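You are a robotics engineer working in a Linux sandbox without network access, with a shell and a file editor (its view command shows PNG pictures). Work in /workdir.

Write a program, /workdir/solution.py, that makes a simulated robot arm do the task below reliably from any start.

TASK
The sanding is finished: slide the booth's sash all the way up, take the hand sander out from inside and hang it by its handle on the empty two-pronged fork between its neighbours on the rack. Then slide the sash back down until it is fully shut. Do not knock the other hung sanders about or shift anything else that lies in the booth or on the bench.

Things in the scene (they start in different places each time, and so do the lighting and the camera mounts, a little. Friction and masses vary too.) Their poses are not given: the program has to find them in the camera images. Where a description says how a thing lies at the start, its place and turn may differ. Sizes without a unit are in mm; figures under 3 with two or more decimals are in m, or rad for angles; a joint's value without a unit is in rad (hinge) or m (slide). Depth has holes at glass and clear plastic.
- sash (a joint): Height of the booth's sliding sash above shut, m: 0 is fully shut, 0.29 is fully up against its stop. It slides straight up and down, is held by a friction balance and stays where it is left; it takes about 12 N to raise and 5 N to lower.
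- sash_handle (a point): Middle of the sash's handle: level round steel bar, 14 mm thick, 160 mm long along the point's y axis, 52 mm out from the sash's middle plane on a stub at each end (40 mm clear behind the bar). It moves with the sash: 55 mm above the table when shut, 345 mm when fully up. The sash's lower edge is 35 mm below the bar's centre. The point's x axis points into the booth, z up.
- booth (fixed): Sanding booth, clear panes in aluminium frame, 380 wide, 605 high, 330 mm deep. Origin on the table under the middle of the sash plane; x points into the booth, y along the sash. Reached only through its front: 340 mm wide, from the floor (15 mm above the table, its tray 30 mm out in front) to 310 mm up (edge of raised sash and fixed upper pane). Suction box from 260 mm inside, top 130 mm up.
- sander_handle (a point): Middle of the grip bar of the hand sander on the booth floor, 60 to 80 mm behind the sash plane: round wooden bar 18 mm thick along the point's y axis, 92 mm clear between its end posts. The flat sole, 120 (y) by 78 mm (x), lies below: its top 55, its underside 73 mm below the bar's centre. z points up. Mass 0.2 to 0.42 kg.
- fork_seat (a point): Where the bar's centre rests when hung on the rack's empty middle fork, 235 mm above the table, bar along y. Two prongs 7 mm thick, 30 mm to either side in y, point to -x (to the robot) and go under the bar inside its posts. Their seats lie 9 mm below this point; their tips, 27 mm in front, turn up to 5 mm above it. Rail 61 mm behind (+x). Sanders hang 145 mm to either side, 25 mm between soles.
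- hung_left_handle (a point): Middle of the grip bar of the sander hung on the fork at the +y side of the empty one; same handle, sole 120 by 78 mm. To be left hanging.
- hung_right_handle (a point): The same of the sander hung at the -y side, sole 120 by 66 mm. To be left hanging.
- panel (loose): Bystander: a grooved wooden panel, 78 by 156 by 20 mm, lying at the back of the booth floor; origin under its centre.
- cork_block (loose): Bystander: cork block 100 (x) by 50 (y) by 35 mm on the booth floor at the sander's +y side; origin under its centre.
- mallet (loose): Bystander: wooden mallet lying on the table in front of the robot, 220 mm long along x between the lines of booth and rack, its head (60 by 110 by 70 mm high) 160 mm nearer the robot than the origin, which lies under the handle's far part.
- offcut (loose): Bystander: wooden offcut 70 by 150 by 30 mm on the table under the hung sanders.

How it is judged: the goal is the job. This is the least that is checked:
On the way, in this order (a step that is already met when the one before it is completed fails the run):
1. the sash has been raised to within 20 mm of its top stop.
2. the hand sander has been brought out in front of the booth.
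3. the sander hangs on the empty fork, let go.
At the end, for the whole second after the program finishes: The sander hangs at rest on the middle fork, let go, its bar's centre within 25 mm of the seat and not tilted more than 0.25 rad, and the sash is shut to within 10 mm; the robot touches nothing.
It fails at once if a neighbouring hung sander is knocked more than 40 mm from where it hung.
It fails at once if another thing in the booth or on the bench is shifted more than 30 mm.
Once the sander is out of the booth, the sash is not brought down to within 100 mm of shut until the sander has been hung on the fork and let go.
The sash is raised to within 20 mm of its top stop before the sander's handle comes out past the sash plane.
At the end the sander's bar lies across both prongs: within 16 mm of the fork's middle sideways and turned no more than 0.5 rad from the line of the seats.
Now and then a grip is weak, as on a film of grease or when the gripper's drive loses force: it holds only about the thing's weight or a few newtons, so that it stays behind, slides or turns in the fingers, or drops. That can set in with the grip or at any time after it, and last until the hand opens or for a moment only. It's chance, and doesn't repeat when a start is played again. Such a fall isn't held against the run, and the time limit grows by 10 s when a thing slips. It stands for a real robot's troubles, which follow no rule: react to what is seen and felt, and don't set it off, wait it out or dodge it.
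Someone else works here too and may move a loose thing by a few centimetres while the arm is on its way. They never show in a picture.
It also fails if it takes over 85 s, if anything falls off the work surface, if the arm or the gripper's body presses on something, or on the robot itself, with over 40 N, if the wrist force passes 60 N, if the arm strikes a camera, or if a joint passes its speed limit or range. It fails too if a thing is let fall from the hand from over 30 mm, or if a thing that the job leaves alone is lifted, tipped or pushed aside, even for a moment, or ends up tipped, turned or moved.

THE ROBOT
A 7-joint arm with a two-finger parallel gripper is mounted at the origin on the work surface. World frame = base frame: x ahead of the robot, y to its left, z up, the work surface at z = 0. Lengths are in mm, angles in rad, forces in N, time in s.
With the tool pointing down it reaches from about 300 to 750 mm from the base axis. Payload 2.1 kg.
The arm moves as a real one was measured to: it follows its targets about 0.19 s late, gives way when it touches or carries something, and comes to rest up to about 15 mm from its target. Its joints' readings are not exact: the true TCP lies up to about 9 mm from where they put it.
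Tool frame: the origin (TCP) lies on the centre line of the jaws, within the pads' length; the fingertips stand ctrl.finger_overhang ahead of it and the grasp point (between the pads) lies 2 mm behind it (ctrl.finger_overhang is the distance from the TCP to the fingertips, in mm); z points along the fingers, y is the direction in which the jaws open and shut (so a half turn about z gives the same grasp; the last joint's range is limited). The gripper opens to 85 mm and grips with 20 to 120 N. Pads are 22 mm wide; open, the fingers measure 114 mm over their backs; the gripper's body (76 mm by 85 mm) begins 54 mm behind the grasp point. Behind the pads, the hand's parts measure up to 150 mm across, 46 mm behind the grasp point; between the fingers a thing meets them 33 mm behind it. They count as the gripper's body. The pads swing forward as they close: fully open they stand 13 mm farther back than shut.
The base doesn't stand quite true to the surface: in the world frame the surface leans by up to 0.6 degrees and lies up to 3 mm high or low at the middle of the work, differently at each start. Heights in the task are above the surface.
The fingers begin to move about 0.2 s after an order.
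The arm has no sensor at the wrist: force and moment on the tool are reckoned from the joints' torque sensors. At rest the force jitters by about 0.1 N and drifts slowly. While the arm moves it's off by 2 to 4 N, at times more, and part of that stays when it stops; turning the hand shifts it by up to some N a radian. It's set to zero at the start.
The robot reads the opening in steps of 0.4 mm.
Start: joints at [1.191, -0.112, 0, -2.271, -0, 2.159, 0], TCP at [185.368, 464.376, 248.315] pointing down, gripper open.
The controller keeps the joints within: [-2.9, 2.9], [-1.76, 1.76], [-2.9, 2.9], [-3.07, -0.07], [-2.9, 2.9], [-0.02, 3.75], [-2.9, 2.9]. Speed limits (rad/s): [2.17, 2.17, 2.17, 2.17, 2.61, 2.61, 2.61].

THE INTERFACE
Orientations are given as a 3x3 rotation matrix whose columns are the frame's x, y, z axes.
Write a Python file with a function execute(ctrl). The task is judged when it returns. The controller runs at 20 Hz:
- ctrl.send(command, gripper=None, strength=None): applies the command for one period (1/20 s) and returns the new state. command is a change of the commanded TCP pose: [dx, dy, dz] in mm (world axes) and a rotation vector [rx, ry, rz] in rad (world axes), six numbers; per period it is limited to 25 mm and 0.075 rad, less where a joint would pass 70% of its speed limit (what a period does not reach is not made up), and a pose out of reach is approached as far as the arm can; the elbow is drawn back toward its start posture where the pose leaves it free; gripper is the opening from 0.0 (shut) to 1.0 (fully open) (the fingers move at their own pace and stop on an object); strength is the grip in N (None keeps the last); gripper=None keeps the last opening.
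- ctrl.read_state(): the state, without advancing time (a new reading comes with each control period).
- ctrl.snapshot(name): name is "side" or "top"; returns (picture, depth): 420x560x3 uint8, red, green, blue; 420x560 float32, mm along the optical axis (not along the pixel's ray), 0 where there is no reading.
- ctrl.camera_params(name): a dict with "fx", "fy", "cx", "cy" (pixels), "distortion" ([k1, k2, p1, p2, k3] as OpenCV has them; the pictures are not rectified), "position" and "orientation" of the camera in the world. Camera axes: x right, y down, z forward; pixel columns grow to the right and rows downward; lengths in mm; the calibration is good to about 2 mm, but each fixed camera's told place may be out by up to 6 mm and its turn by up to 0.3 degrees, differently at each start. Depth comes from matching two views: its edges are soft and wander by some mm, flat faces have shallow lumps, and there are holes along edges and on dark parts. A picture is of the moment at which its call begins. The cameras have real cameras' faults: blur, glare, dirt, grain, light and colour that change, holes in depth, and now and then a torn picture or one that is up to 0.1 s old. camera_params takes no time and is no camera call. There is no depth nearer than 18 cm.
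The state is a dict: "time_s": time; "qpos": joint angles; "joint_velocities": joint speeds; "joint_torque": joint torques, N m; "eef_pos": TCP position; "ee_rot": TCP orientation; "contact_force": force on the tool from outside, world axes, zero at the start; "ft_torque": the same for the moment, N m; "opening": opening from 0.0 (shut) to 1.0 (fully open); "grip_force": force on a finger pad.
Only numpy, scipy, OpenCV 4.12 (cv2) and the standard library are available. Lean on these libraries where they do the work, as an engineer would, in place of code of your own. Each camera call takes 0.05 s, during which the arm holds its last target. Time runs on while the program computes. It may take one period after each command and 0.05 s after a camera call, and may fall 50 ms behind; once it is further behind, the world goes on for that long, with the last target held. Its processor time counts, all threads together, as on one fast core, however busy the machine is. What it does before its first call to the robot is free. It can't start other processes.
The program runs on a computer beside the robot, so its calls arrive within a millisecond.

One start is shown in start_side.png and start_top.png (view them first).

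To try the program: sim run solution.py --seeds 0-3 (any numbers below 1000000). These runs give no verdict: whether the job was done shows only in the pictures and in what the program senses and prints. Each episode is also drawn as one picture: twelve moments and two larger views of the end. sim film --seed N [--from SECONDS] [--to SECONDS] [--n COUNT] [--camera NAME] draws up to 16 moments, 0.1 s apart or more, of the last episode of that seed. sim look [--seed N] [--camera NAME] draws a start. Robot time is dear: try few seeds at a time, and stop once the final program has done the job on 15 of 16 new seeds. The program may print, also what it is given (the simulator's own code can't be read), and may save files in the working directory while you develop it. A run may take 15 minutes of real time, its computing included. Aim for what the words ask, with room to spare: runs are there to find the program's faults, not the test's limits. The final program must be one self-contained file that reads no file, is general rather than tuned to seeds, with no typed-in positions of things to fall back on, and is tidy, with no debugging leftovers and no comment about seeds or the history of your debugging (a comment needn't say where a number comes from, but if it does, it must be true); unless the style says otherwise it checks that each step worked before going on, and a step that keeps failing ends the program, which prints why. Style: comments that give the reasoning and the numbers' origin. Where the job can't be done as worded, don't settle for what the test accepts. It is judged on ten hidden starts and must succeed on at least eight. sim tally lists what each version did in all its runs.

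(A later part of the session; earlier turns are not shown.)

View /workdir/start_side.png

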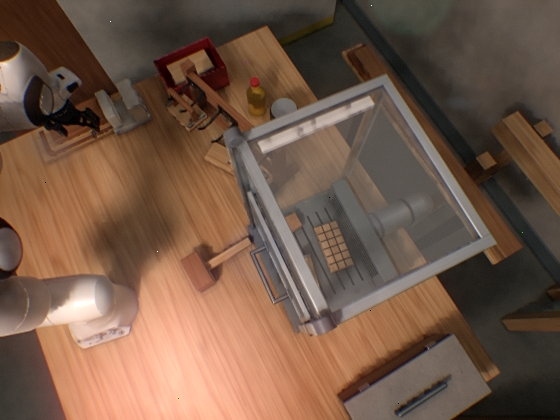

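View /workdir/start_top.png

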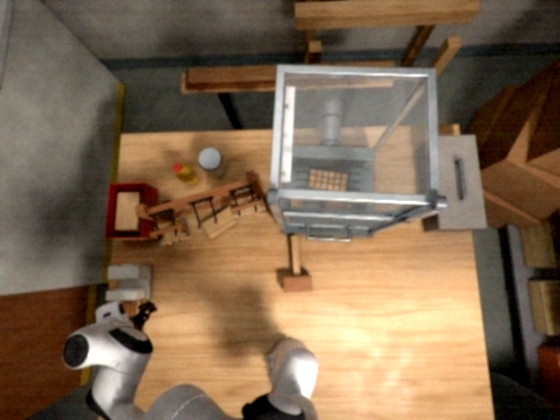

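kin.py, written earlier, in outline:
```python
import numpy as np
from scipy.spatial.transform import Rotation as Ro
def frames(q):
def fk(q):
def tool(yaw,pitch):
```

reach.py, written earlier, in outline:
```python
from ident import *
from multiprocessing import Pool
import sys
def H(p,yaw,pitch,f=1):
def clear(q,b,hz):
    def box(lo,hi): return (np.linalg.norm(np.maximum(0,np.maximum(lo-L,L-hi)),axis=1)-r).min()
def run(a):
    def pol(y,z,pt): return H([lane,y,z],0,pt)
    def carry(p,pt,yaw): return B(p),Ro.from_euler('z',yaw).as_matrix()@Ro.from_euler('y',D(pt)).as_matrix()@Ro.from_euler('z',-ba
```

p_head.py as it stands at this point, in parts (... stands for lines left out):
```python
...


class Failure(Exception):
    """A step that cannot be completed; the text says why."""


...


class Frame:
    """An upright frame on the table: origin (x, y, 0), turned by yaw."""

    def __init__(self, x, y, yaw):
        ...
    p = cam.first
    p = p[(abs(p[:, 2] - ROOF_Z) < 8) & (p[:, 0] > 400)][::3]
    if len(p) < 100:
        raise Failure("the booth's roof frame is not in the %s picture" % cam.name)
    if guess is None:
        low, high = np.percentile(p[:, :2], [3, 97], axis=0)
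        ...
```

```bash
cd /workdir; cat > solution.py <<'E'
"""Raise the booth's sash, hang the hand sander on the rack's empty fork, shut the sash.

Plan
  1. Depth from both cameras gives the table, the booth (by its roof frame), the sash
     handle and the rack (by its rail and prongs).
  2. The sash is pulled up until it stalls at its stop; the cameras confirm it.
  3. There is no depth behind the panes, so the sander is found there by colour. To get
     under the raised sash handle the hand must lean far forward and askew to the bar,
     which is no grip for the narrow fork. So the sander is stood on the table in front
     of the booth, measured in depth, and gripped again, square and in the middle.
  4. In front of the fork it is measured in the hand, against the rack in the same
     pictures, so that the errors of cameras and joints cancel. Then it is hung.
  5. The sash is pushed down until it stalls; the cameras confirm it.
Every step is checked by touch or sight, and after a slip the program looks where the
thing is now and goes on from there.

Units are mm, rad, N and s. Poses are in the table frame: the world frame levelled on the
table. Dimensions are the task's unless a comment says otherwise.
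"""
import cv2
import numpy as np
from scipy import ndimage
from scipy.optimize import least_squares
from scipy.spatial.transform import Rotation

DT = 0.05
UP = np.array([0.0, 0.0, 1.0])

# Booth, in its own frame.
SASH_BAR_X, SASH_SHUT_Z, SASH_UP_Z, SASH_BAR_RADIUS = -52.0, 55.0, 345.0, 7.0
FLOOR_Z = 15.0
# Centre line of the roof frame (height, middle, half sizes), measured in depth pictures.
ROOF_Z, ROOF_X, ROOF_HALF = 604.0, 164.0, (154.3, 178.8)

# Rack, in a frame under the empty fork's seat.
SEAT_Z = 235.0
RAIL_TOP, RAIL_X = 265.0, 73.0  # middle of the rail's top face, measured in depth pictures
# Going over the fork, the bar clears the tips if raised more than 14 mm, and the sole
# clears the prongs if raised less than 39 mm.
FORK_LIFT = 26.0

# Sander, about its bar's centre.
BAR_HEIGHT = 73.0
SOLE_CORNERS = np.array([[x, y, -BAR_HEIGHT] for x in (-39, 39) for y in (-60, 60)])

# The hand takes a bar 6 mm behind the TCP, 4 mm deeper than the pads' middle, because too
# deep does no harm and too shallow loses it.
GRIP_DEPTH = 6.0
GRIP_FORCE = 70.0
EMPTY_GAP = 8.0  # jaws nearer than this hold neither bar (14 and 18 mm thick)
WRIST_RADIUS = 45.0  # measured in depth pictures

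FAST, MEDIUM, SLOW = 330.0, 170.0, 45.0  # mm/s: in the open, near things, feeling for contact


class Failure(Exception):
    """A step that cannot be completed; the text says why."""


# ---------------------------------------------------------------- geometry

def turn(axis, angle):
    return Rotation.from_euler(axis, angle).as_matrix()


def turn_between(start, end):
    """Rotation vector, in outer axes, that takes one orientation to another."""
    return Rotation.from_matrix(end @ start.T).as_rotvec()


def turned(rotvec, rot):
    return Rotation.from_rotvec(rotvec).as_matrix() @ rot


def azimuth(p):
    return np.arctan2(p[1], p[0])


def bar_yaw(rot):
    """Turn about the vertical of a sander with this orientation."""
    return np.arctan2(-rot[0, 1], rot[1, 1])


class Frame:
    """An upright frame on the table: origin (x, y, 0), turned by yaw."""

    def __init__(self, x, y, yaw):
        self.origin, self.yaw, self.rot = np.array([x, y, 0.0]), yaw, turn("z", yaw)

    def local(self, points):
        return (points - self.origin) @ self.rot

    def table(self, points):
        return np.asarray(points, float) @ self.rot.T + self.origin

    @staticmethod
    def mean(frames):
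        return Frame(*np.mean([[*f.origin[:2], f.yaw] for f in frames], axis=0))


def table_pose(plane):
    """Rotation and origin, in the world, of the table frame for z = a x + b y + c."""
    return Rotation.from_rotvec([plane[1], -plane[0], 0]).as_matrix(), plane[2] * UP


# ---------------------------------------------------------------- cameras

class Camera:
    """A fixed camera. Levelling it on the table it sees removes its errors of tilt and height."""

    def __init__(self, ctrl, name):
        self.ctrl, self.name = ctrl, name
        p = ctrl.camera_params(name)
        self.matrix = np.array([[p["fx"], 0, p["cx"]], [0, p["fy"], p["cy"]], [0, 0, 1]])
        self.position, self.rot = np.array(p["position"], float), np.array(p["orientation"], float)
        self.undistort = cv2.initUndistortRectifyMap(
            self.matrix, np.array(p["distortion"], float), None, self.matrix, (560, 420), cv2.CV_32FC1)
        u, v = np.meshgrid(np.arange(560), np.arange(420))
        self.rays = np.dstack([u, v, np.ones_like(u)]) @ (self.rot @ np.linalg.inv(self.matrix)).T
        self.capture()
        self.first_depth = self.depth
        self.plane = self.fit_table()
        rot, origin = table_pose(self.plane)
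        self.position, self.rot, self.rays = (self.position - origin) @ rot, rot.T @ self.rot, self.rays @ rot
        self.templates = None

    def capture(self):
        """Take the median of three pictures, which outvotes a torn or stale one."""
        image, depth = (np.maximum(np.minimum(a, b), np.minimum(np.maximum(a, b), c))
                        for a, b, c in zip(*[self.ctrl.snapshot(self.name) for _ in range(3)]))
        self.image = cv2.remap(image, *self.undistort, cv2.INTER_LINEAR)
        self.depth = cv2.remap(depth, *self.undistort, cv2.INTER_NEAREST)

    def heights(self):
        return np.where(self.depth > 0, self.position[2] + self.rays[..., 2] * self.depth, -np.inf)

    def points(self, low, high, mask=True):
        """The depth picture's points between two heights."""
        z = self.heights()
        mask = mask & (z > low) & (z < high)
        return self.position + self.rays[mask] * self.depth[mask, None]

    def fit_table(self):
        p = self.points(-25, 25)[::5]
        p = p[(p[:, 0] > 150) & (np.hypot(p[:, 0], p[:, 1]) < 850)]
        for limit in (8, 4, 4):
            design = np.c_[p[:, :2], np.ones(len(p))]
            plane = np.linalg.lstsq(design, p[:, 2], rcond=None)[0]
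            p = p[abs(p[:, 2] - design @ plane) < limit]
        return plane

    def onto_height(self, points, z):
        """Slide points along their lines of sight to a known height: depth is soft at edges, direction isn't."""
        ray = points - self.position
        return self.position + ray * ((z - self.position[2]) / ray[:, 2:])

    def project(self, points):
        pixels = (points - self.position) @ self.rot @ self.matrix.T
        return (pixels[..., :2] / pixels[..., 2:]).astype(np.float32)


def find_booth(cam, guess=None):
    """Fit the roof frame's rectangle; nothing else in front of the robot is that high."""
    p = cam.points(ROOF_Z - 8, ROOF_Z + 8)[::3]
    p = p[p[:, 0] > 380]
    if len(p) < 100:
        raise Failure("the booth's roof frame is not in the %s picture" % cam.name)
    if guess is None:
        guess = Frame(*(np.percentile(p[:, :2], [3, 97], axis=0).mean(axis=0) - [ROOF_X, 0]), 0.0)

    def off_frame(pose):
        q = Frame(*pose).local(p)
        return np.maximum(abs(q[:, 0] - ROOF_X) - ROOF_HALF[0], abs(q[:, 1]) - ROOF_HALF[1])

    start = [*guess.origin[:2], guess.yaw]
    return Frame(*least_squares(off_frame, start, loss="soft_l1", f_scale=8, x_scale=[1, 1, 0.005]).x)


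def find_rack(cam, booth):
    """Fit a line to the rail, then slide the comb of six prongs along it. None if too little shows."""
    p = cam.points(190, RAIL_TOP + 6)
    p = p[(p[:, 0] > 380) & (np.hypot(p[:, 0], p[:, 1]) < 950) & (abs(booth.local(p)[:, 1]) > 205)]
    rail = cam.onto_height(p[p[:, 2] > RAIL_TOP - 6], RAIL_TOP)
    if len(rail) < 150:
        return None
    rail = rail[abs(rail[:, 1] - np.median(rail[:, 1])) < 140]  # leaves out the end posts
    dx, dy, x, y = cv2.fitLine(rail[:, :2].astype(np.float32), cv2.DIST_HUBER, 10, 0.01, 0.001).ravel()
    frame = Frame(x, y, float(np.arctan(-dx / dy)))

    # Between the hung bars and the rail only prongs are at this height.
    q = frame.local(cam.onto_height(p[p[:, 2] < SEAT_Z + 5], SEAT_Z - 10)) + [RAIL_X, 0, 0]
    seen = q[(q[:, 0] > 22) & (q[:, 0] < 45), 1]
    prongs, shifts = np.add.outer([-145, 0, 145], [-30, 30]).ravel(), np.arange(-70, 70, 0.5)
    support = np.exp(-0.5 * ((seen[:, None, None] - prongs[:, None] - shifts) / 4) ** 2).sum(axis=0)
    best = np.argmax(np.sqrt(support + 1).sum(axis=0))
    if (support[:, best] > 3).sum() < 5:
        return None
    return Frame(*frame.table([-RAIL_X, shifts[best], 0])[:2], frame.yaw)


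# ---------------------------------------------------------------- the sander by colour

# The booth's floor is sampled on a grid that ends short of the cork block, and the
# sander is tried at these places and turns (booth frame).
CELL = 4.0
GRID_X, GRID_Y = np.arange(-20, 170, CELL), np.arange(-156, 97, CELL)
TRY_X, TRY_YAW, TRY_Y = np.arange(0, 121, 10.0), np.linspace(-0.3, 0.3, 7), np.arange(-104, 57, CELL)
SOLE_TOP_Z = FLOOR_Z + 18


def wood_template(eye, x, yaw):
    """The sander's wood as seen from the eye, drawn on the plane of the sole's top, wide enough to slide over TRY_Y."""
    fine = 2
    size = len(GRID_Y) + len(TRY_Y) - 1, len(GRID_X)
    corner = np.array([GRID_Y[0] - np.ptp(TRY_Y) / 2, GRID_X[0]]) - CELL / 2
    image = np.zeros((size[1] * fine, size[0] * fine), np.float32)
    # Sole (less the metal clamps seen at its ends), bar (the reddest part) and posts.
    for xs, ys, zs, warmth in (((-39, 39), (-52, 52), (0,), 1.0), ((-9, 9), (-58, 58), (50, 60), 1.2),
                               ((-9, 9), (46, 58), (0, 55), 1.0), ((-9, 9), (-58, -46), (0, 55), 1.0)):
        box = Frame(x, TRY_Y.mean(), yaw).table([[a, b, SOLE_TOP_Z + c] for a in xs for b in ys for c in zs])
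        flat = eye + (box - eye) * ((SOLE_TOP_Z - eye[2]) / (box[:, 2:] - eye[2]))
        cells = (flat[:, [1, 0]] - corner) * fine / CELL - 0.5
        cv2.fillConvexPoly(image, cv2.convexHull(np.round(cells * 16).astype(np.int32)), warmth, shift=4)
    return cv2.GaussianBlur(cv2.resize(image, size, interpolation=cv2.INTER_AREA), (0, 0), 1.0)


def wood_evidence(cam, booth):
    """Log-likelihood of the sander at each (TRY_X, TRY_YAW, TRY_Y): warm wood on the grey floor.

    The panes veil the floor in bands along y, so each grid row gets its own offset and
    gain. The frame's bars, which do have depth, are masked out.
    """
    x, y = np.meshgrid(GRID_X, GRID_Y, indexing="ij")
    pixels = cam.project(booth.table(np.dstack([x, y, np.full_like(x, SOLE_TOP_Z)])))
    hidden = cv2.dilate((cam.heights() > 130).astype(np.float32), np.ones((3, 3), np.uint8))
    clear = (cv2.remap(hidden, pixels, None, cv2.INTER_LINEAR, borderValue=1) < 0.05).astype(np.float32)
    if clear.sum() < 50:
        return np.zeros((len(TRY_X), len(TRY_YAW), len(TRY_Y)))
    colour = cv2.remap(cv2.GaussianBlur(cam.image.astype(np.float32), (0, 0), 0.5), pixels, None, cv2.INTER_LINEAR) + 10
    colour /= np.median(colour[clear > 0], axis=0)  # white balance on the floor
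    warmth = colour[..., 0] - colour[..., 2]
    count = clear.sum(axis=1, keepdims=True) + 1e-3
    warmth = (warmth - (warmth * clear).sum(axis=1, keepdims=True) / count) * clear
    spread = (warmth ** 2).sum(axis=1, keepdims=True) + count * 0.012 ** 2  # a floor for the grain

    if cam.templates is None:
        eye = booth.local(cam.position)
        cam.templates = np.stack([wood_template(eye, x, yaw) for x in TRY_X for yaw in TRY_YAW], axis=1)

    def slide(templates, rows):
        padded = np.pad(rows, ((0, 0), (len(TRY_Y) - 1,) * 2))
        return templates @ np.lib.stride_tricks.sliding_window_view(padded, len(TRY_Y), axis=1)

    t = cam.templates
    variance = slide(t * t, clear) - slide(t, clear) ** 2 / count[..., None]
    explained = np.maximum(slide(t, warmth), 0) ** 2 / (variance + 0.5) / spread[..., None]
    score = -np.log(1 - np.minimum(explained, 0.97)) * count[..., None] / len(GRID_Y)
    return score.sum(axis=0).reshape(len(TRY_X), len(TRY_YAW), len(TRY_Y))


# ---------------------------------------------------------------- the sander by depth

def sander_samples():
    """Points on the sander, their normals, and points in the air just outside its outline."""
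    ys, xs = np.linspace(-54, 54, 9), (-34, -27, -20, 20, 27, 34)
    on = [(x, y, -55, 0, 0, 1) for x in xs for y in ys]
    on += [(x, y, -73, 0, 0, -1) for x in (-33, -11, 11, 33) for y in ys]
    on += [(39 * s, y, -64, s, 0, 0) for s in (-1, 1) for y in ys]
    on += [(x, 59 * s, z, 0, s, 0) for s in (-1, 1) for x, z in
           [(x, -64) for x in xs] + [(0, z) for z in range(-64, 1, 9)]]
    on += [(9 * np.sin(a), y, 9 * np.cos(a), np.sin(a), 0, np.cos(a))
           for a in np.arange(8) * np.pi / 4 for y in 0.95 * ys]
    off = [(45 * s, y, -55) for s in (-1, 1) for y in ys] + [(x, 66 * s, -55) for s in (-1, 1) for x in xs]
    off += [(16 * s, y, 2) for s in (-1, 1) for y in ys[1::2]] + [(0, 66 * s, 5) for s in (-1, 1)]
    on = np.array(on, np.float32)
    return np.vstack([on[:, :3], np.array(off, np.float32)]), on[:, 3:]


SAMPLES, NORMALS = sander_samples()
GOOD_FIT = 35.0  # a hung sander in full view scores about 70 per camera


def depth_score(cam, places, rots):
    """How well each pose explains the depth picture. Hidden samples count neither way."""
    rots = (cam.rot.T @ rots).astype(np.float32)
    centres = ((places - cam.position) @ cam.rot).astype(np.float32)
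    u, v, z = (cam.matrix.astype(np.float32) @ (rots @ SAMPLES.T + centres[:, :, None])).transpose(1, 0, 2)
    seen = cv2.remap(cam.depth, u / z, v / z, cv2.INTER_NEAREST)
    beyond = np.where(seen > 0, seen - z, -99)
    solid = np.exp(-0.5 * (beyond / 5) ** 2) - np.clip((beyond - 6) / 10, 0, 1)
    to_eye = -centres / np.linalg.norm(centres, axis=1, keepdims=True)
    facing = np.clip(((to_eye[:, None] @ rots)[:, 0] @ NORMALS.T - 0.4) / 0.4, 0, 1)
    return (facing * solid[:, :len(NORMALS)]).sum(axis=1) - 0.6 * solid[:, len(NORMALS):].sum(axis=1)


def refine_pose(score_of, place, rot, spread):
    """Cross-entropy search near a pose (the score has no useful gradient). Returns place, orientation, score."""
    rng = np.random.default_rng(0)
    spread = np.array(spread, float)
    mean, root = np.zeros(6), np.diag(spread)
    for _ in range(8):
        trials = mean + rng.standard_normal((300, 6)) @ root.T
        scores = score_of(place + trials[:, :3], rot @ Rotation.from_rotvec(trials[:, 3:]).as_matrix())
        best = trials[np.argsort(0.5 * ((trials / spread) ** 2).sum(axis=1) - scores)[:30]]
        step, mean = best - mean, best.mean(axis=0)
        root = np.linalg.cholesky(0.7 * np.cov(best.T) + 0.3 * step.T @ step / len(best) + 1e-3 * np.diag(spread ** 2))
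    return place + mean[:3], rot @ Rotation.from_rotvec(mean[3:]).as_matrix(), scores.max()


# Ways the sander can come to rest, and its bar's height then: on its sole, on the sole's
# long edge, on that edge and the bar, and on one end.
RESTING = ((np.eye(3), BAR_HEIGHT), (turn("y", np.pi / 2), 39.0), (turn("y", 2.05), 9.0), (turn("x", np.pi / 2), 60.0))


class Scene:
    """What the two cameras know together."""

    def __init__(self, ctrl):
        self.cams = [Camera(ctrl, "top"), Camera(ctrl, "side")]
        self.plane = np.mean([cam.plane for cam in self.cams], axis=0)
        booths = [find_booth(self.cams[0])]
        booths.append(find_booth(self.cams[1], booths[0]))  # the side camera may see only part of the roof
        self.booth = Frame.mean(booths)
        for cam, booth in zip(self.cams, booths):  # share out the cameras' errors of place
            cam.position = cam.position + self.booth.origin - booth.origin
        racks = [find_rack(cam, self.booth) for cam in self.cams]
        if not any(racks):
            raise Failure("the rack's rail and prongs are in neither picture")
        self.rack = Frame.mean([rack for rack in racks if rack])
        self.rack_shifts = [(rack or self.rack).origin - self.rack.origin for rack in racks]
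        # Where in the booth the sander may be. It starts 60 to 80 mm behind the sash, and
        # shows best now: the raised sash will lie over the upper pane.
        self.belief = self.wood() - 0.5 * ((TRY_X[:, None, None] - 70) / 5) ** 2 / 2

    def look(self):
        for cam in self.cams:
            cam.capture()

    def wood(self):
        return sum(wood_evidence(cam, self.booth) for cam in self.cams)

    def sash_height(self):
        """Height of the sash handle's centre, from the ridge it makes in depth."""
        tops = []
        for cam in self.cams:
            q = self.booth.local(cam.points(35, SASH_UP_Z + 25))
            z = q[(abs(q[:, 0] - SASH_BAR_X) < 12) & (abs(q[:, 1]) < 70), 2]
            if len(z) >= 30:
                tops.append(np.percentile(z, 85))
        if not tops:
            raise Failure("the sash handle is in neither picture")
        return (np.mean(tops) if np.ptp(tops) < 10 else max(tops)) - SASH_BAR_RADIUS

    def sander_in_booth(self):
        """Place and orientation of the sander behind the panes.

        Earlier evidence counts only up to a cap, so that a clear new picture of a sander
        that has been moved wins over it.
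        """
        now = self.wood()
        total = now + np.maximum(self.belief - self.belief.max(), -8) - 0.5 * (TRY_YAW[:, None] / 0.15) ** 2
        total -= 0.5 * ((TRY_X[:, None, None] - TRY_X[self.belief.max(axis=(1, 2)).argmax()]) / 20) ** 2
        self.belief = total
        weight = np.exp(total - total.max())
        weight *= abs(TRY_Y - TRY_Y[total.max(axis=(0, 1)).argmax()]) < 15
        x, yaw, y = (np.average(g, weights=weight) for g in np.meshgrid(TRY_X, TRY_YAW, TRY_Y, indexing="ij"))
        return self.booth.table([x, y, FLOOR_Z + BAR_HEIGHT]), turn("z", self.booth.yaw + yaw)

    def expect_in_booth(self, place=None):
        """Forget where the sander was in the booth; it may have been left at a known place."""
        self.belief = np.zeros_like(self.belief) - 0.5 * ((TRY_X[:, None, None] - 70) / 40) ** 2
        if place is not None:
            x, y, _ = self.booth.local(place)
            self.belief = self.belief - 0.5 * ((TRY_X[:, None, None] - x) / 12) ** 2 - 0.5 * ((TRY_Y - y) / 20) ** 2

    def score(self, places, rots):
        return sum(depth_score(cam, places, rots) for cam in self.cams)

    def sander_at_rack(self, place, rot):
        """Refine a pose near the fork, in each picture relative to the rack as that camera sees it."""
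        def score(places, rots):
            return sum(depth_score(cam, places + shift, rots) for cam, shift in zip(self.cams, self.rack_shifts))
        return refine_pose(score, place, rot, [9, 9, 9, 0.12, 0.2, 0.12])

    def sander_on_table(self, hand):
        """Best pose for the sander among the low things that weren't there at the start, or None."""
        new = np.vstack([cam.points(24, 135, (cam.first_depth == 0) | (cam.depth < cam.first_depth - 12))
                         for cam in self.cams])
        in_hand = (new - hand[0]) @ hand[1]
        new = new[(np.hypot(new[:, 0], new[:, 1]) < 850) & (new[:, 0] > 120)
                  & ((np.hypot(in_hand[:, 0], in_hand[:, 1]) > 80) | (in_hand[:, 2] > 25))]
        count, xs, ys = np.histogram2d(new[:, 0], new[:, 1], [np.arange(100, 860, 10), np.arange(-850, 860, 10)])
        density = ndimage.gaussian_filter(count, 2.5)
        peaks = np.argwhere((density == ndimage.maximum_filter(density, 9)) & (density > 0.8))
        shifts = np.array([[x, y, z] for x in range(-36, 37, 12) for y in range(-36, 37, 12) for z in (0, 15, 30)])
        fits = []
        for i, j in sorted(peaks.tolist(), key=lambda peak: -density[tuple(peak)])[:3]:
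            for attitude, height in RESTING:
                yaws = np.arange(12 if height == BAR_HEIGHT else 24) * np.pi / 12
                rots = np.repeat(turn("z", yaws[:, None]) @ attitude, len(shifts), axis=0)
                places = np.tile(shifts, (len(yaws), 1)) + [xs[i] + 5, ys[j] + 5, height]
                places[:, :2] += 35 * rots[:, :2, 2]  # the blob's middle lies between bar and sole
                k = self.score(places, rots).argmax()
                fits.append(refine_pose(self.score, places[k], rots[k], [9, 9, 9, 0.2, 0.2, 0.2]))
                if fits[-1][2] > 3 * GOOD_FIT:
                    return fits[-1]
        best = max(fits, key=lambda fit: fit[2], default=None)
        return best if best is not None and best[2] > GOOD_FIT else None

    def is_free(self, place, radius):
        """Nothing stands on the table within the radius."""
        p = np.vstack([cam.points(14, 100) for cam in self.cams])
        p = p[self.booth.local(p)[:, 0] < -40]  # not the booth's own tray
        return (np.hypot(*(p - place)[:, :2].T) < radius).sum() < 40


# ---------------------------------------------------------------- the arm

# The arm is a Franka: these are its published modified DH parameters (a, d, alpha). With
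# them and this tool length the start joints give the start TCP.
DH = ((0, 333, 0), (0, 0, -np.pi / 2), (0, 316, np.pi / 2), (82.5, 0, np.pi / 2),
      (-82.5, 384, -np.pi / 2), (0, 0, np.pi / 2), (88, 0, np.pi / 2))
TOOL_LENGTH = 263.5
JOINT_SPEEDS = np.array([2.17] * 4 + [2.61] * 3)


def jacobian(q):
    """Joint rates to TCP velocity (m/s) and angular velocity."""
    t, axes, origins = np.eye(4), [], []
    for (a, d, alpha), angle in zip(DH, q):
        c, s, ca, sa = np.cos(angle), np.sin(angle), np.cos(alpha), np.sin(alpha)
        t = t @ [[c, -s, 0, a], [s * ca, c * ca, -sa, -sa * d], [s * sa, c * sa, ca, ca * d], [0, 0, 0, 1]]
        axes.append(t[:3, 2])
        origins.append(t[:3, 3])
    tcp = origins[-1] + TOOL_LENGTH * axes[-1]
    return np.hstack([np.cross(axes, tcp - origins) / 1000, axes]).T


def most_lean(p):
    """How far the hand at p can lean outward with joints 4 and 6 some 0.05 rad inside their limits."""
    lean = np.radians(np.arange(0, 60, 0.5))
    out = np.hypot(p[0], p[1]) - TOOL_LENGTH * np.sin(lean) - 88 * np.cos(lean)  # shoulder to wrist
    up = p[2] + TOOL_LENGTH * np.cos(lean) - 88 * np.sin(lean) - 333
    span, upper, fore = np.hypot(out, up), np.hypot(316, 82.5), np.hypot(384, 82.5)
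    at_elbow = np.arccos(np.clip((upper ** 2 + fore ** 2 - span ** 2) / (2 * upper * fore), -1, 1))
    at_wrist = np.arccos(np.clip((span ** 2 + fore ** 2 - upper ** 2) / (2 * span * fore), -1, 1))
    q4 = at_elbow - np.pi - np.arctan(82.5 / 316) - np.arctan(82.5 / 384)
    q6 = np.pi / 2 + lean + at_wrist - np.arctan2(up, out) + np.arctan(82.5 / 384)
    allowed = np.logical_and.accumulate((q4 > -3.02) & (q6 < 3.70) & (out > 170))
    return lean[max(allowed.sum() - 1, 0)]


def leaning(p, yaw, lean):
    """Hand pose at p with the jaws across a level bar turned by yaw, leaning straight away from the base.

    Leaning that way keeps the arm in one vertical plane. Leaning sideways near the wrist's
    singularity winds joints 5 and 7 to their limits, and swings the forearm's housing,
    which juts out 130 mm, into the booth.
    """
    lean, around = min(lean, most_lean(p)), azimuth(p)
    yaw = around + (yaw - around + 1.1) % np.pi - 1.1  # of the two grasps, the one within joint 7's range
    z = turn("z", around) @ [np.sin(lean), 0, -np.cos(lean)]
    y = np.cross([-np.sin(yaw), np.cos(yaw), 0], z)
    y /= np.linalg.norm(y)
    return np.array(p, float), np.column_stack([np.cross(y, z), y, z])


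def square_on(yaw, pitch):
    """Hand orientation square to a level bar turned by yaw, pitched forward about that bar."""
    return turn("z", yaw) @ turn("y", -pitch) @ [[0, -1, 0], [-1, 0, 0], [0, 0, -1]]


class Arm:
    """Follows paths in the table frame, and trims out sag and friction while it moves freely."""

    def __init__(self, ctrl, plane):
        self.ctrl = ctrl
        self.to_world, self.table_origin = table_pose(plane)
        self.read(ctrl.read_state())
        self.goal = self.expected = self.pose

    def read(self, state):
        self.state = state
        self.p, self.rot = (state["eef_pos"] - self.table_origin) @ self.to_world, self.to_world.T @ state["ee_rot"]
        self.pose = self.p, self.rot
        self.force = state["contact_force"] @ self.to_world
        self.gap = 85 * state["opening"]

    def dropped(self):
        return self.gap < EMPTY_GAP

    def step(self, pose, trim=0.0, **gripper):
        """One period toward a pose. Trim feeds back the error beyond the arm's normal lag."""
        p, rot = self.expected
        move = pose[0] - self.goal[0] + trim * np.clip(p - self.p, -15, 15)
        spin = turn_between(self.goal[1], pose[1]) + trim * turn_between(self.rot, rot)
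        share = DT / (DT + 0.19)
        self.expected = p + share * (pose[0] - p), turned(share * turn_between(rot, pose[1]), rot)
        self.goal = pose
        self.read(self.ctrl.send(np.r_[self.to_world @ move, self.to_world @ spin], **gripper))

    def follow(self, poses, speed, until=None, trim=0.06, limit=None):
        """Go through the poses. False if until() came true or the force changed by limit on the way.

        The force's zero moves by up to 16 N as the hand turns, so limits are on changes.
        Orientations are blended relative to the direction from the base, so that a hand
        which leans outward at both ends does so all the way.
        """
        poses = [self.goal] + list(poses)
        places = np.array([p for p, _ in poses])
        rots = [turn("z", -azimuth(p)) @ rot for p, rot in poses]
        spins = [turn_between(a, b) for a, b in zip(rots, rots[1:])]
        # 300 mm per rad keeps the fastest turn under the controller's 0.075 rad per period.
        lengths = np.maximum(np.linalg.norm(np.diff(places, axis=0), axis=1), 300 * np.linalg.norm(spins, axis=1)) + 1e-6
        marks = np.r_[0, np.cumsum(lengths)]

        def pose_at(s):
            i = min(np.searchsorted(marks, s, side="right") - 1, len(spins) - 1)
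            share = (s - marks[i]) / lengths[i]
            p = places[i] + share * (places[i + 1] - places[i])
            return p, turn("z", azimuth(p)) @ turned(share * spins[i], rots[i])

        s, v, acceleration, force = 0.0, 0.0, 800.0, self.force
        while s < marks[-1]:
            v = min(speed, v + acceleration * DT, np.sqrt(2 * acceleration * (marks[-1] - s)) + 10)
            # The controller drops what would take a joint past 70 % of its speed: stay at half.
            p, rot = pose_at(min(s + v * DT, marks[-1]))
            twist = np.r_[(p - self.goal[0]) / 1000, turn_between(self.goal[1], rot)] / DT
            rates = np.linalg.pinv(jacobian(self.state["qpos"]), 0.01) @ twist
            v /= np.clip(np.max(abs(rates) / JOINT_SPEEDS) / 0.5, 1, 4)
            s = min(s + v * DT, marks[-1])
            self.step(pose_at(s), trim)
            if (until and until()) or (limit and np.linalg.norm(self.force - force) > limit):
                return False
        return True

    def settle(self, tolerance=2.0, timeout=1.0, limit=12.0):
        """Wait at the goal, trimming, until the hand is there or something holds it back."""
        force = self.force
        for _ in range(round(timeout / DT)):
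            if np.linalg.norm(self.p - self.goal[0]) < tolerance or np.linalg.norm(self.force - force) > limit:
                return
            self.step(self.goal, 0.12)

    def wait(self, seconds):
        for _ in range(round(seconds / DT)):
            self.step(self.goal)

    def relax(self):
        """Stop pressing: make the place where the hand is the goal."""
        self.follow([(self.p, self.goal[1])], FAST, trim=0)
        self.expected = self.goal

    def start_opening(self, gap):
        self.step(self.goal, gripper=gap / 85)

    def open(self, gap):
        self.start_opening(gap)
        for _ in range(30):
            if self.gap > gap - 4:
                return
            self.step(self.goal)

    def grip(self):
        """Close until the fingers stand still; True if there is something between them."""
        self.step(self.goal, gripper=0.0, strength=GRIP_FORCE)
        self.wait(0.25)  # the fingers start 0.2 s late
        gaps = []
        while len(gaps) < 4 or (gaps[-4] - gaps[-1] > 0.5 and len(gaps) < 40):
            self.step(self.goal)
            gaps.append(self.gap)
        return not self.dropped()

    def stall_detector(self):
        """A test, to be called each period, for a hand that has not moved up or down for 0.3 s."""
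        heights = []

        def stalled():
            heights.append(self.p[2])
            return len(heights) > 7 and np.ptp(heights[-6:]) < 1.0
        return stalled


# ---------------------------------------------------------------- the job

class Job:
    def __init__(self, ctrl):
        self.scene = Scene(ctrl)
        self.arm = Arm(ctrl, self.scene.plane)
        self.booth, self.rack = self.scene.booth, self.scene.rack
        self.side = np.sign(self.booth.origin[1])
        # The hand crosses between booth and rack along this x, 110 mm in front of both.
        self.lane = min(420, *(frame.table([-110, y, 0])[0] for frame in (self.booth, self.rack)
                               for y in (0, -200 * np.sign(frame.origin[1]))))
        # What the arm reads minus what the cameras say, as far as gripping the sash shows it.
        self.offset = np.zeros(3)

    def say(self, text):
        print("%5.1f s: %s" % (self.arm.state["time_s"], text))

    def run(self):
        self.move_sash(SASH_UP_Z)
        self.hang_sander()
        self.move_sash(SASH_SHUT_Z)

    def look(self):
        self.arm.settle(6.0, 0.5)
        self.scene.look()

    def lane_to(self, p, height, yaw=0.0, lean=np.radians(15)):
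        """Poses on the lane between the hand and p."""
        start = self.arm.goal[0][1]
        ys = [y for y in (-150, 0, 150) if min(start, p[1]) + 50 < y < max(start, p[1]) - 50]
        return [leaning([self.lane, y, height], yaw, lean) for y in sorted(ys, reverse=bool(start > p[1]))]

    def before_booth(self, z, lean=np.radians(15)):
        """A pose clear of the sash handle, far enough to the side not to be cramped against the base."""
        p = self.booth.table([-135, 0, z])
        outward = max(0, np.sqrt(max(0, 400 ** 2 - p[0] ** 2)) - abs(p[1]))
        return leaning(self.booth.table([-135, self.side * outward, z]), self.booth.yaw, lean)

    def backed_off(self, distance):
        """The hand drawn back along its fingers, leaning less where the joints need that."""
        p, rot = self.arm.goal
        p = p - distance * rot[:, 2]
        return p, self.within_reach(p, rot)

    @staticmethod
    def within_reach(p, rot):
        """The orientation, tipped back toward the vertical if it leans outward too far for p."""
        around = turn("z", azimuth(p))
        out, _, up = rot[:, 2] @ around
        return turned(around[:, 1] * max(0, np.arctan2(out, -up) - most_lean(p)), rot)

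    # ------------------------------------------------------------ sash

    def move_sash(self, target):
        """Slide the sash to the stop at the target height of its handle."""
        height = self.scene.sash_height()
        for _ in range(5):
            stalled = self.slide_sash(height, target)
            self.look()
            height = self.scene.sash_height()
            self.say("the sash is %.0f mm above shut" % (height - SASH_SHUT_Z))
            # Depth is good to about 3 mm here; a stall with the bar in hand adds confidence.
            if abs(height - target) < (6 if stalled else 3.5):
                return
        raise Failure("the sash will not go to its stop")

    def slide_sash(self, height, target):
        """Grip the handle, slide it until it stalls, let go and back off. True if it stalled in the hand."""
        arm = self.arm
        bar = self.booth.table([SASH_BAR_X, 0, height]) + self.offset
        # Pitched 30 degrees the half-open hand stays some 15 mm off the pane.
        lean = np.arctan(np.tan(np.radians(30)) / np.cos(azimuth(bar) - self.booth.yaw))
        lean = min(lean, *(most_lean([*bar[:2], z]) for z in np.linspace(height, target, 6)))
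        rot = leaning(bar, self.booth.yaw, lean)[1]
        grasp = bar + GRIP_DEPTH * rot[:, 2]
        ready = leaning(bar - 55 * rot[:, 2], self.booth.yaw, lean)

        arm.start_opening(44)
        route = self.lane_to(bar, max(230, height))
        if route or abs(arm.p[2] - ready[0][2]) > 40 or np.linalg.norm(arm.p - ready[0]) > 80:
            route.append(self.before_booth(max(ready[0][2] + 30, 150)))
        arm.follow(route + [ready], FAST)
        arm.settle(4.0)
        if arm.follow([(grasp, rot)], MEDIUM / 2, limit=15):
            arm.settle(limit=8)
        else:
            arm.relax()

        stalled = False
        before = arm.p
        if arm.grip():
            arm.relax()
            self.offset = self.offset + rot[:, 1] * (rot[:, 1] @ (arm.p - before))
            # The arm gives some 30 mm under the sash's 12 N, so the goal has to run ahead of the stop.
            way = np.sign(target - 200)
            end = arm.p + UP * (target - height + (15 if way > 0 else -3))
            if arm.follow([(end, rot)], MEDIUM, arm.dropped, trim=0, limit=35):
                stall = arm.stall_detector()
                stalled = not arm.follow([(end + way * 60 * UP, rot)], SLOW, lambda: stall() or arm.dropped(), trim=0, limit=25)
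            stalled = stalled and not arm.dropped()
            arm.relax()
        arm.open(44)
        arm.follow([self.backed_off(55)], MEDIUM)
        arm.follow([self.before_booth(max(arm.goal[0][2] - 20, 140))], FAST)
        return stalled

    # ------------------------------------------------------------ sander

    def hang_sander(self):
        """Work the sander from wherever it is toward the fork until it is seen hanging there."""
        arm = self.arm
        where = "booth"
        for _ in range(10):
            where, place, rot = self.locate(where)
            if where == "fork":
                off = self.rack.local(place) - SEAT_Z * UP
                self.say("the sander hangs %s mm from the seat" % np.round(off))
                if abs(off[1]) < 13 and np.hypot(off[0], off[2]) < 12 and rot[2, 2] > np.cos(0.18):
                    return
                where = self.take_off_fork(place, rot)
            elif rot[2, 2] < np.cos(0.7):
                self.say("the sander lies on its side")
                where = self.stand_up(place, rot)
            elif where == "booth" or self.lean_needed(place) > np.radians(15) or rot[2, 2] < np.cos(0.2):
                where = self.fetch(place, rot, where == "booth")
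            else:
                where = self.pick_and_hang(place, rot)
        raise Failure("the sander could not be got onto the fork")

    def locate(self, hint):
        """Where the sander is ("fork", "table" or "booth"), its place and its orientation."""
        arm, scene = self.arm, self.scene
        if hint == "booth":
            low = self.before_booth(170, np.radians(22))
            arm.start_opening(44)
            arm.follow(self.lane_to(low[0], 230) + [low], FAST)
        for _ in range(3):
            self.look()
            if hint == "fork":
                place, rot, score = scene.sander_at_rack(self.rack.table(SEAT_Z * UP), self.rack.rot)
                if score > GOOD_FIT:
                    return "fork", place, rot
            fit = scene.sander_on_table(arm.pose)
            if fit:
                return "booth" if self.is_at_booth(fit[0]) else "table", fit[0], fit[1]
            if hint == "booth":
                return ("booth", *scene.sander_in_booth())
            # The arm may be hiding it: go to the other side.
            aside = leaning([self.lane - 20, -200 * np.sign(arm.p[1]), 280], 0.0, np.radians(10))
            arm.follow([leaning([min(arm.p[0], self.lane), arm.p[1], 280], 0.0, np.radians(10))], FAST)
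            arm.follow(self.lane_to(aside[0], 280) + [aside], FAST)
        raise Failure("the sander is nowhere to be seen")

    def is_at_booth(self, place):
        x, y, _ = self.booth.local(place)
        return x > -60 and abs(y) < 190

    def lean_needed(self, place):
        """The outward lean with which the hand at place passes under the raised sash handle and the rack's load."""
        overhangs = [(self.booth, 250, SASH_BAR_X, SASH_UP_Z, SASH_BAR_RADIUS + WRIST_RADIUS + 24),
                     (self.rack, 260, -27, SEAT_Z, WRIST_RADIUS + 15)]
        if abs(self.rack.local(place)[1]) > 45:
            overhangs.append((self.rack, 260, -39, SEAT_Z - BAR_HEIGHT, 72))  # soles against the open hand
        lean = 0.0
        for frame, half_width, x, z, clearance in overhangs:
            q = frame.local(place)
            if abs(q[1]) < half_width:
                pitch = np.arctan2(q[0] - x, z - q[2]) + np.arcsin(min(1, clearance / np.hypot(q[0] - x, z - q[2])))
                lean = max(lean, np.arctan2(np.sin(pitch), np.cos(pitch) * np.cos(azimuth(place) - frame.yaw)))
        return lean

    def close_on_sander(self, grasp):
        """Go the last stretch to the grasp and grip. True if the hand holds something."""
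        arm = self.arm
        if arm.follow([grasp], MEDIUM / 2, limit=12):
            arm.settle(limit=6)
        else:
            arm.relax()
        return arm.grip()

    def fetch(self, place, rot, in_booth):
        """Take the sander from under an overhang and stand it on the table. Returns where to look next."""
        arm = self.arm
        yaw = bar_yaw(rot)
        lean = min(max(self.lean_needed(place), np.radians(20)), most_lean(place))
        inward = self.booth.rot[:, 0] if in_booth else self.rack.rot[:, 0]
        depth = self.booth.local(place)[0] + 95 if in_booth else np.clip(self.rack.local(place)[0] + 130, 0, 130)
        self.say("fetching the sander from %s" % np.round(place))
        place = place + self.offset * in_booth

        def out_by(distance, rise):
            return leaning(place - min(distance, depth) * inward + rise * UP, yaw, lean)

        spot = self.free_spot()
        grasp = leaning(place + GRIP_DEPTH * out_by(0, 0)[1][:, 2], yaw, lean)
        arm.start_opening(68)  # wider, and the lower finger would meet the sole
        arm.follow(self.lane_to(place, 230) + [out_by(depth, 65), out_by(85, 45), out_by(35, 36)], MEDIUM * 1.3)
        arm.settle(5.0)
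        held = self.close_on_sander(grasp)
        if held:
            held = arm.follow([out_by(10, 18), out_by(80, 32), out_by(depth, 48)], MEDIUM, arm.dropped, limit=25)
        if not held:
            self.say("the sander is not in the hand")
            self.scene.expect_in_booth(arm.p if np.linalg.norm(arm.p - grasp[0]) > 15 else None)
            was_in_booth = self.is_at_booth(arm.p)
            arm.relax()
            arm.open(68)
            arm.follow([self.backed_off(45), out_by(depth + 20, 85)], MEDIUM)
            return "booth" if was_in_booth else "table"
        # Turning with the base keeps the sander about level under a hand that leans outward.
        above = leaning(spot + 130 * UP, yaw + azimuth(spot) - azimuth(place), min(lean, most_lean(spot + 60 * UP)))
        return self.set_down(above, grasp[1].T @ rot)

    def free_spot(self):
        """A place on the table in front of the booth, toward its outer side, where the arm is not cramped."""
        for y in (260, 290, 320, 350, 230):
            spot = self.booth.table([-110, self.side * y - self.booth.origin[1], 0])
            if self.scene.is_free(spot, 95):
                return spot
        return self.booth.table([-110, self.side * 260 - self.booth.origin[1], 0])

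    def set_down(self, above, in_hand):
        """Carry the sander to a pose, lower it onto the table and let go. in_hand is its orientation in the hand."""
        arm = self.arm
        if arm.follow(self.lane_to(above[0], 180) + [above], MEDIUM * 1.3, arm.dropped):
            touch = np.r_[above[0][:2], -(SOLE_CORNERS @ (above[1] @ in_hand).T)[:, 2].min() - GRIP_DEPTH]
            arm.follow([(touch + 12 * UP, above[1])], MEDIUM, arm.dropped)
            # Going 20 mm too far covers the error of height and the sag; the soft arm presses with a few N.
            stall = arm.stall_detector()
            arm.follow([(touch - 20 * UP, above[1])], SLOW, stall, trim=0, limit=9)
            arm.wait(0.1)
        arm.relax()
        arm.open(68)
        arm.follow([self.backed_off(50)], MEDIUM)
        p = arm.goal[0] + 45 * UP
        arm.follow([leaning(p, bar_yaw(above[1] @ in_hand), np.radians(28))], FAST)
        return "table"

    def pick_and_hang(self, place, rot):
        """Grip the standing sander square and in the middle, and take it to the fork."""
        arm = self.arm
        self.say("picking the sander up at %s" % np.round(place))
        askew = (bar_yaw(rot) - azimuth(place) + 1.1) % np.pi - 1.1  # see leaning()
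        # Some pitch lets the cameras see the sander past the hand.
        pitch = min(np.radians(20) * max(np.cos(askew), 0) ** 2, most_lean(place))
        hand = square_on(azimuth(place) + askew, pitch)
        ready = place - 50 * hand[:, 2]
        route = self.lane_to(place, 230)
        if np.linalg.norm((arm.p - ready)[:2]) > 60:
            route.append(leaning(ready + 60 * UP, azimuth(place) + askew, pitch))
        arm.start_opening(68)
        arm.follow(route + [(ready, hand)], FAST)
        arm.settle(4.0)
        if not self.close_on_sander((place + GRIP_DEPTH * hand[:, 2], hand)):
            return self.lost("table")

        # Carried low, a sander that slips lands on its sole; at 170 mm the sole passes
        # over the mallet and the hand is still clear of the hung sanders.
        hand_at_rack = square_on(self.rack.yaw, pitch)
        front = self.rack.table([-95, 0, 170])
        route = [(arm.goal[0] + 45 * UP, hand), leaning(np.r_[arm.goal[0][:2], 150], azimuth(place) + askew, pitch)]
        route += self.lane_to(front, 170, 0.0, pitch) + [(front, self.within_reach(front, hand_at_rack))]
        if not arm.follow(route, FAST, arm.dropped):
            return self.lost("table")
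        return self.hang(hand_at_rack)

    def lost(self, hint):
        """The hand has come up empty: open it and get it out of the cameras' way."""
        self.say("the sander is not in the hand")
        arm = self.arm
        arm.relax()
        arm.open(44)
        arm.follow([self.backed_off(60)], MEDIUM)
        p = np.r_[arm.goal[0][:2], max(arm.goal[0][2], 230)]
        arm.follow([leaning(p, azimuth(p), np.radians(25))], FAST)
        return hint

    def hang(self, hand):
        """Measure the held sander in front of the fork, set it on the prongs and let go."""
        arm, rack = self.arm, self.rack
        if not arm.follow([(rack.table([-85, 0, SEAT_Z + FORK_LIFT]) + GRIP_DEPTH * hand[:, 2], hand)], FAST, arm.dropped):
            return self.lost("table")
        arm.settle(3.0)
        self.scene.look()
        arm.wait(DT)
        place, rot, score = self.scene.sander_at_rack(arm.p - GRIP_DEPTH * arm.rot[:, 2], rack.rot)
        if arm.dropped():
            return self.lost("table")
        in_hand, error = (place - arm.p) @ arm.rot, turn_between(rot, rack.rot)
        self.say("the sander sits %s mm from the TCP, turned %.2f rad" % (np.round(in_hand), np.linalg.norm(error)))
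        # Fingers and posts each have about 13 mm of room beside the prongs.
        if score < GOOD_FIT or abs(in_hand[0]) > 18 or np.linalg.norm(error) > 0.3:
            self.say("that grip will not do for the fork")
            arm.follow([(rack.table([-110, 0, 180]), self.within_reach(rack.table([-110, 0, 180]), hand))], FAST)
            return self.set_down((self.free_spot() + 150 * UP, square_on(self.booth.yaw, np.radians(15))), arm.rot.T @ rot)
        hand = turned(error * (np.linalg.norm(error) > 0.07), arm.goal[1])  # less is the fit's noise
        in_hand[0] -= 0.5 * (in_hand[0] - np.clip(in_hand[0], -7, 7))  # share a large offset between the two

        def bar_at(x, rise):
            return rack.table([x, 0, SEAT_Z + rise]) - hand @ in_hand, hand

        arm.follow([bar_at(-70, FORK_LIFT)], MEDIUM)
        arm.settle(3.0)
        if not arm.follow([bar_at(0, FORK_LIFT)], MEDIUM, arm.dropped, limit=12):
            if arm.dropped():
                return self.lost("fork")
        arm.settle(2.5, limit=6)
        # 16 mm below the seat takes the sander's weight off the soft arm.
        arm.follow([bar_at(0, -16)], SLOW * 1.4, arm.stall_detector(), trim=0, limit=10)
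        arm.wait(0.2)
        arm.relax()
        arm.open(44)
        arm.follow([self.backed_off(50)], MEDIUM)
        arm.follow([leaning(rack.table([-120, 0, SEAT_Z + 70]), rack.yaw, np.radians(20))], FAST)
        return "fork"

    def take_off_fork(self, place, rot):
        raise Failure("todo")

    def stand_up(self, place, rot):
        raise Failure("todo")


def execute(ctrl):
    try:
        Job(ctrl).run()
    except Failure as reason:
        print("Stopped:", reason)
E
cat > mock.py <<'E'
# offline kinematic check of solution.py with a modelled controller and perfect perception
import sys,numpy as np, io, contextlib
from ident import cstep; from kin import *; from reach import clear,lay,MASK
import solution as S
from multiprocessing import Pool
class C:
    def __init__(s,L):
        s.q=Q0.copy();s.m=Q0.copy();s.t=0;s.g=1;s.o=1;s.L=L;s.B=S.Frame(*L[:3]);s.K=S.Frame(*L[3:6]);s.h=L[9];s.sp=s.B.table([L[7],L[6],88]);s.sR=S.turn('z',L[2]+L[8]);s.held=None;s.log=[];s.tag=''
    def read_state(s):
        p,R,_=fk(s.m)
        if s.held=='sash': p=p.copy();p[2]=np.clip(p[2],50,340);s.h=p[2]+5
        return dict(time_s=s.t,qpos=s.m,eef_pos=p,ee_rot=R,contact_force=np.zeros(3),opening=s.o)
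    def send(s,d,gripper=None,strength=None):
        if gripper is not None:s.g=gripper
        s.q=cstep(s.q,np.array(d),.025,it=3,mask=MASK);s.m=s.m+(s.q-s.m)*.21;s.t+=.05;p,R,_=fk(s.m)
        s.o+=np.clip(max(s.g,.2)-s.o,-.06,.06)
        if s.o<.21 and not s.held:
            s.held='sash' if np.linalg.norm(p-s.B.table([-52,0,s.h]))<25 else 'sander'; s.rel=R.T@s.sR
        if s.held=='sander': s.sp=p-6*R[:,2];s.sR=R@s.rel
        if s.o>.22 and s.held:
            if s.held=='sander': s.tilt=np.arccos(s.sR[2,2]);s.sR=S.turn('z',S.bar_yaw(s.sR));s.sp[2]=73 if s.sp[2]<150 else 235
            s.held=None
        s.log.append((sys._getframe(3).f_code.co_name,s.q,clear(s.m,s.L[:3],s.h),p));return s.read_state()
class Sc:
    def __init__(s,c): s.c=c;s.booth=c.B;s.rack=c.K;s.plane=np.zeros(3)
    def look(s): s.c.t+=.3
    def sash_height(s): return s.c.h
    def sander_in_booth(s): return s.c.sp,s.c.sR
    def sander_on_table(s,h): return (s.c.sp,s.c.sR,99) if s.c.sp[2]<80 else None
    def sander_at_rack(s,p,r): return s.c.sp,s.c.sR,99
    def is_free(s,*a): return True
S.Scene=Sc
def run(i):
    c=C(lay(i));f=io.StringIO()
    with contextlib.redirect_stdout(f): S.execute(c)
    st={}
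    for nm,q,cl,p in c.log:
        m=np.minimum(q-LO,HI-q)
        if m.min()<.01: st[nm+' j%d'%(m.argmin()+1)]=st.get(nm+' j%d'%(m.argmin()+1),0)+1
        if cl<5: st[nm+' clr']=min(st.get(nm+' clr',99),int(cl))
    return i,np.round(c.L[:2]),round(c.t,1),round(max(abs(l[1][4]) for l in c.log),1),st,'Stopped' in f.getvalue(),f.getvalue()
if __name__=='__main__':
    with Pool(4) as pl:
        R=pl.map(run,range(int(sys.argv[1])))
    for r in R:
        if r[4] or r[5] or r[3]>1.5: print(*r[:6])
    print(R[0][-1],np.mean([r[2] for r in R]))
E
OMP_NUM_THREADS=1 python3 mock.py 60
```

```text
0 [470. 183.] 41.0 1.2 {'grip clr': 2, 'slide_sash clr': 0, 'relax clr': 2, 'open clr': 4, 'slide_sash j6': 6, 'relax j6': 1} False
1 [ 483. -315.] 43.1 0.9 {'slide_sash clr': 0, 'grip clr': 2, 'relax clr': 2, 'open clr': 2, 'slide_sash j6': 3, 'relax j6': 1} False
2 [567. 188.] 40.2 0.7 {'slide_sash clr': 2, 'relax clr': 4, 'open clr': 4} False
3 [565. 176.] 40.7 0.8 {'slide_sash clr': 2, 'relax clr': 4, 'open clr': 4} False
4 [587. 230.] 40.2 0.5 {'grip clr': 4, 'slide_sash clr': 2, 'relax clr': 4, 'open clr': 4} False
5 [529. 288.] 40.6 0.9 {'slide_sash clr': 2, 'grip clr': 4, 'relax clr': 4, 'open clr': 4} False
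6 [ 511. -197.] 42.1 1.1 {'slide_sash clr': 3} False
7 [562. 305.] 41.9 2.3 {'slide_sash clr': 1, 'grip clr': -9, 'relax clr': 4, 'open clr': 4, 'fetch j7': 64, 'close_on_sander j7': 45, 'close_on_sander clr': -12, 'grip j7': 5, 'fetch clr': -12, 'set_down j7': 56, 'relax j7': 2, 'open j7': 1, 'look j7': 5, 'pick_and_hang j7': 4} False
8 [505. 323.] 41.0 0.9 {'slide_sash clr': 2, 'grip clr': 4, 'relax clr': 4, 'open clr': 4} False
9 [ 540. -186.] 41.5 0.9 {'slide_sash clr': 3} False
10 [569. 170.] 39.6 0.5 {'slide_sash clr': 2, 'relax clr': 4, 'open clr': 4} False
11 [ 540. -227.] 42.2 0.8 {'slide_sash clr': 3, 'relax clr': 4, 'open clr': 4} False
12 [489. 315.] 49.0 1.0 {'slide_sash j7': 2, 'slide_sash clr': 0, 'grip clr': 3, 'relax clr': 0, 'open clr': 0, 'slide_sash j6': 1} False
13 [566. 297.] 42.2 2.3 {'slide_sash clr': 1, 'grip clr': -1, 'relax clr': 4, 'open clr': 4, 'fetch j7': 62, 'close_on_sander j7': 33, 'close_on_sander clr': -4, 'grip j7': 5, 'fetch clr': -5, 'set_down j7': 46, 'relax j7': 2, 'open j7': 1} False
14 [ 553. -200.] 41.3 0.7 {'slide_sash clr': 3, 'relax clr': 4, 'open clr': 4} False
15 [508. 289.] 41.1 1.0 {'slide_sash clr': 1, 'grip clr': 4, 'relax clr': 3, 'open clr': 3} False
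16 [477. 214.] 40.4 1.1 {'grip clr': 4, 'slide_sash clr': 1, 'relax clr': 4, 'open clr': 4, 'slide_sash j6': 6, 'relax j6': 1} False
17 [535. 161.] 40.8 0.8 {'slide_sash clr': 2, 'relax clr': 4, 'open clr': 4} False
18 [500. 270.] 41.3 0.6 {'slide_sash clr': 2, 'grip clr': 4, 'relax clr': 3, 'open clr': 3, 'slide_sash j6': 4, 'relax j6': 1} False
19 [499. 311.] 41.8 0.9 {'slide_sash clr': 1, 'grip clr': 3, 'relax clr': 3, 'open clr': 3, 'slide_sash j6': 1} False
20 [480. 220.] 39.8 1.0 {'grip clr': 4, 'slide_sash clr': 2, 'relax clr': 4, 'open clr': 4, 'slide_sash j6': 6, 'relax j6': 1} False
21 [ 554. -248.] 42.5 0.7 {'slide_sash clr': 2, 'relax clr': 4, 'open clr': 4} False
22 [476. 169.] 40.8 1.2 {'slide_sash clr': 2, 'slide_sash j6': 7, 'relax j6': 1} False
23 [ 481. -255.] 42.4 0.9 {'slide_sash clr': 2, 'relax clr': 4, 'open clr': 4} False
24 [ 537. -209.] 41.2 0.7 {'slide_sash clr': 3} False
25 [492. 130.] 40.6 1.0 {'slide_sash clr': 2, 'slide_sash j6': 4, 'relax j6': 1} False
26 [473. 176.] 41.0 1.1 {'slide_sash clr': 2, 'slide_sash j6': 7, 'relax j6': 1} False
27 [ 480. -191.] 41.4 0.7 {'slide_sash clr': 2, 'slide_sash j6': 5, 'relax j6': 1} False
28 [561. 303.] 41.9 2.3 {'slide_sash clr': 0, 'grip clr': -13, 'relax clr': 3, 'open clr': 3, 'fetch j7': 61, 'fetch clr': -17, 'close_on_sander j7': 35, 'close_on_sander clr': -16, 'grip j7': 5, 'set_down j7': 51, 'relax j7': 2, 'open j7': 1, 'look j7': 4, 'pick_and_hang j7': 3} False
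29 [530. 229.] 40.0 0.8 {'grip clr': 4, 'slide_sash clr': 2, 'relax clr': 4, 'open clr': 4} False
30 [ 477. -214.] 42.0 0.8 {'slide_sash clr': 1, 'grip clr': 4, 'relax clr': 4, 'slide_sash j6': 6, 'relax j6': 1} False
31 [549. 143.] 40.9 0.9 {'slide_sash clr': 3} False
32 [512. 242.] 41.5 0.9 {'grip clr': 4, 'slide_sash clr': 2, 'relax clr': 4, 'open clr': 4} False
33 [579. 241.] 40.1 0.7 {'grip clr': 4, 'slide_sash clr': 2, 'relax clr': 4, 'open clr': 4} False
34 [ 495. -300.] 42.3 0.5 {'slide_sash clr': 2, 'grip clr': 4, 'relax clr': 3, 'open clr': 3} False
35 [ 582. -219.] 41.1 0.5 {'grip clr': 4, 'slide_sash clr': 2, 'relax clr': 4, 'open clr': 4} False
36 [ 577. -208.] 41.1 0.6 {'slide_sash clr': 2} False
37 [ 474. -259.] 41.8 0.9 {'slide_sash clr': 0, 'grip clr': 3, 'relax clr': 3, 'slide_sash j6': 4, 'relax j6': 1, 'open clr': 4} False
38 [ 555. -179.] 41.0 0.8 {'slide_sash clr': 3, 'relax clr': 4, 'open clr': 4} False
39 [482. 235.] 40.8 1.1 {'grip clr': 4, 'slide_sash clr': 1, 'relax clr': 4, 'open clr': 4, 'slide_sash j6': 6, 'relax j6': 1} False
40 [583. 265.] 41.6 2.3 {'grip clr': -2, 'slide_sash clr': 1, 'relax clr': 4, 'open clr': 4, 'fetch j7': 55, 'close_on_sander j7': 35, 'close_on_sander clr': -5, 'grip j7': 5, 'fetch clr': -5, 'set_down j7': 50, 'relax j7': 2, 'open j7': 1, 'look j7': 1, 'pick_and_hang j7': 2} False
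41 [481. 280.] 40.9 1.0 {'grip clr': 4, 'slide_sash clr': 2, 'relax clr': 4, 'open clr': 4} False
42 [ 572. -216.] 41.7 0.7 {'slide_sash clr': 2, 'relax clr': 4, 'open clr': 4} False
43 [468. 139.] 44.1 0.5 {'slide_sash clr': 2, 'pick_and_hang j4': 5, 'pick_and_hang clr': 2, 'slide_sash j6': 7, 'relax j6': 1} False
44 [516. 180.] 40.1 1.1 {'slide_sash clr': 3} False
45 [560. 233.] 40.1 0.8 {'slide_sash clr': 2, 'relax clr': 4, 'open clr': 4} False
46 [499. 145.] 40.1 1.1 {'slide_sash clr': 2} False
47 [ 523. -277.] 41.7 1.0 {'slide_sash clr': 3, 'relax clr': 4, 'open clr': 4} False
48 [ 529. -246.] 42.4 0.9 {'grip clr': 4, 'slide_sash clr': 3, 'relax clr': 4, 'open clr': 4} False
49 [ 514. -246.] 41.3 1.0 {'slide_sash clr': 2, 'relax clr': 4, 'open clr': 4} False
50 [533. 293.] 40.0 0.8 {'grip clr': 4, 'slide_sash clr': 1, 'relax clr': 4, 'open clr': 4} False
51 [ 497. -190.] 40.8 1.1 {'slide_sash clr': 3} False
52 [530. 242.] 41.2 0.9 {'grip clr': 4, 'slide_sash clr': 2, 'relax clr': 4, 'open clr': 4} False
53 [506. 270.] 41.1 1.1 {'grip clr': 4, 'slide_sash clr': 2, 'relax clr': 4, 'open clr': 4} False
54 [ 475. -231.] 41.4 0.6 {'slide_sash clr': 1, 'grip clr': 4, 'relax clr': 4, 'slide_sash j6': 7, 'relax j6': 1} False
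55 [492. 300.] 41.6 0.7 {'slide_sash clr': 1, 'grip clr': 4, 'relax clr': 3, 'open clr': 3, 'slide_sash j6': 2, 'relax j6': 1} False
56 [ 588. -133.] 41.1 0.5 {'slide_sash clr': 3} False
57 [ 570. -221.] 41.1 0.8 {'slide_sash clr': 2, 'relax clr': 4, 'open clr': 4} False
58 [495. 302.] 41.1 1.1 {'slide_sash clr': 1, 'grip clr': 3, 'relax clr': 3, 'open clr': 3, 'slide_sash j6': 2, 'relax j6': 1} False
59 [480. 291.] 40.7 1.0 {'slide_sash clr': 1, 'grip clr': 3, 'relax clr': 3, 'open clr': 3, 'slide_sash j6': 5, 'relax j6': 1} False
  8.9 s: the sash is 290 mm above shut
 10.7 s: fetching the sander from [540. 163.  88.]
 19.3 s: picking the sander up at [363. 266.  73.]
 27.0 s: the sander sits [-0. -0. -6.] mm from the TCP, turned 0.00 rad
 31.3 s: the sander hangs [-0.  1.  0.] mm from the seat
 40.7 s: the sash is 0 mm above shut
 41.33833333333333
```

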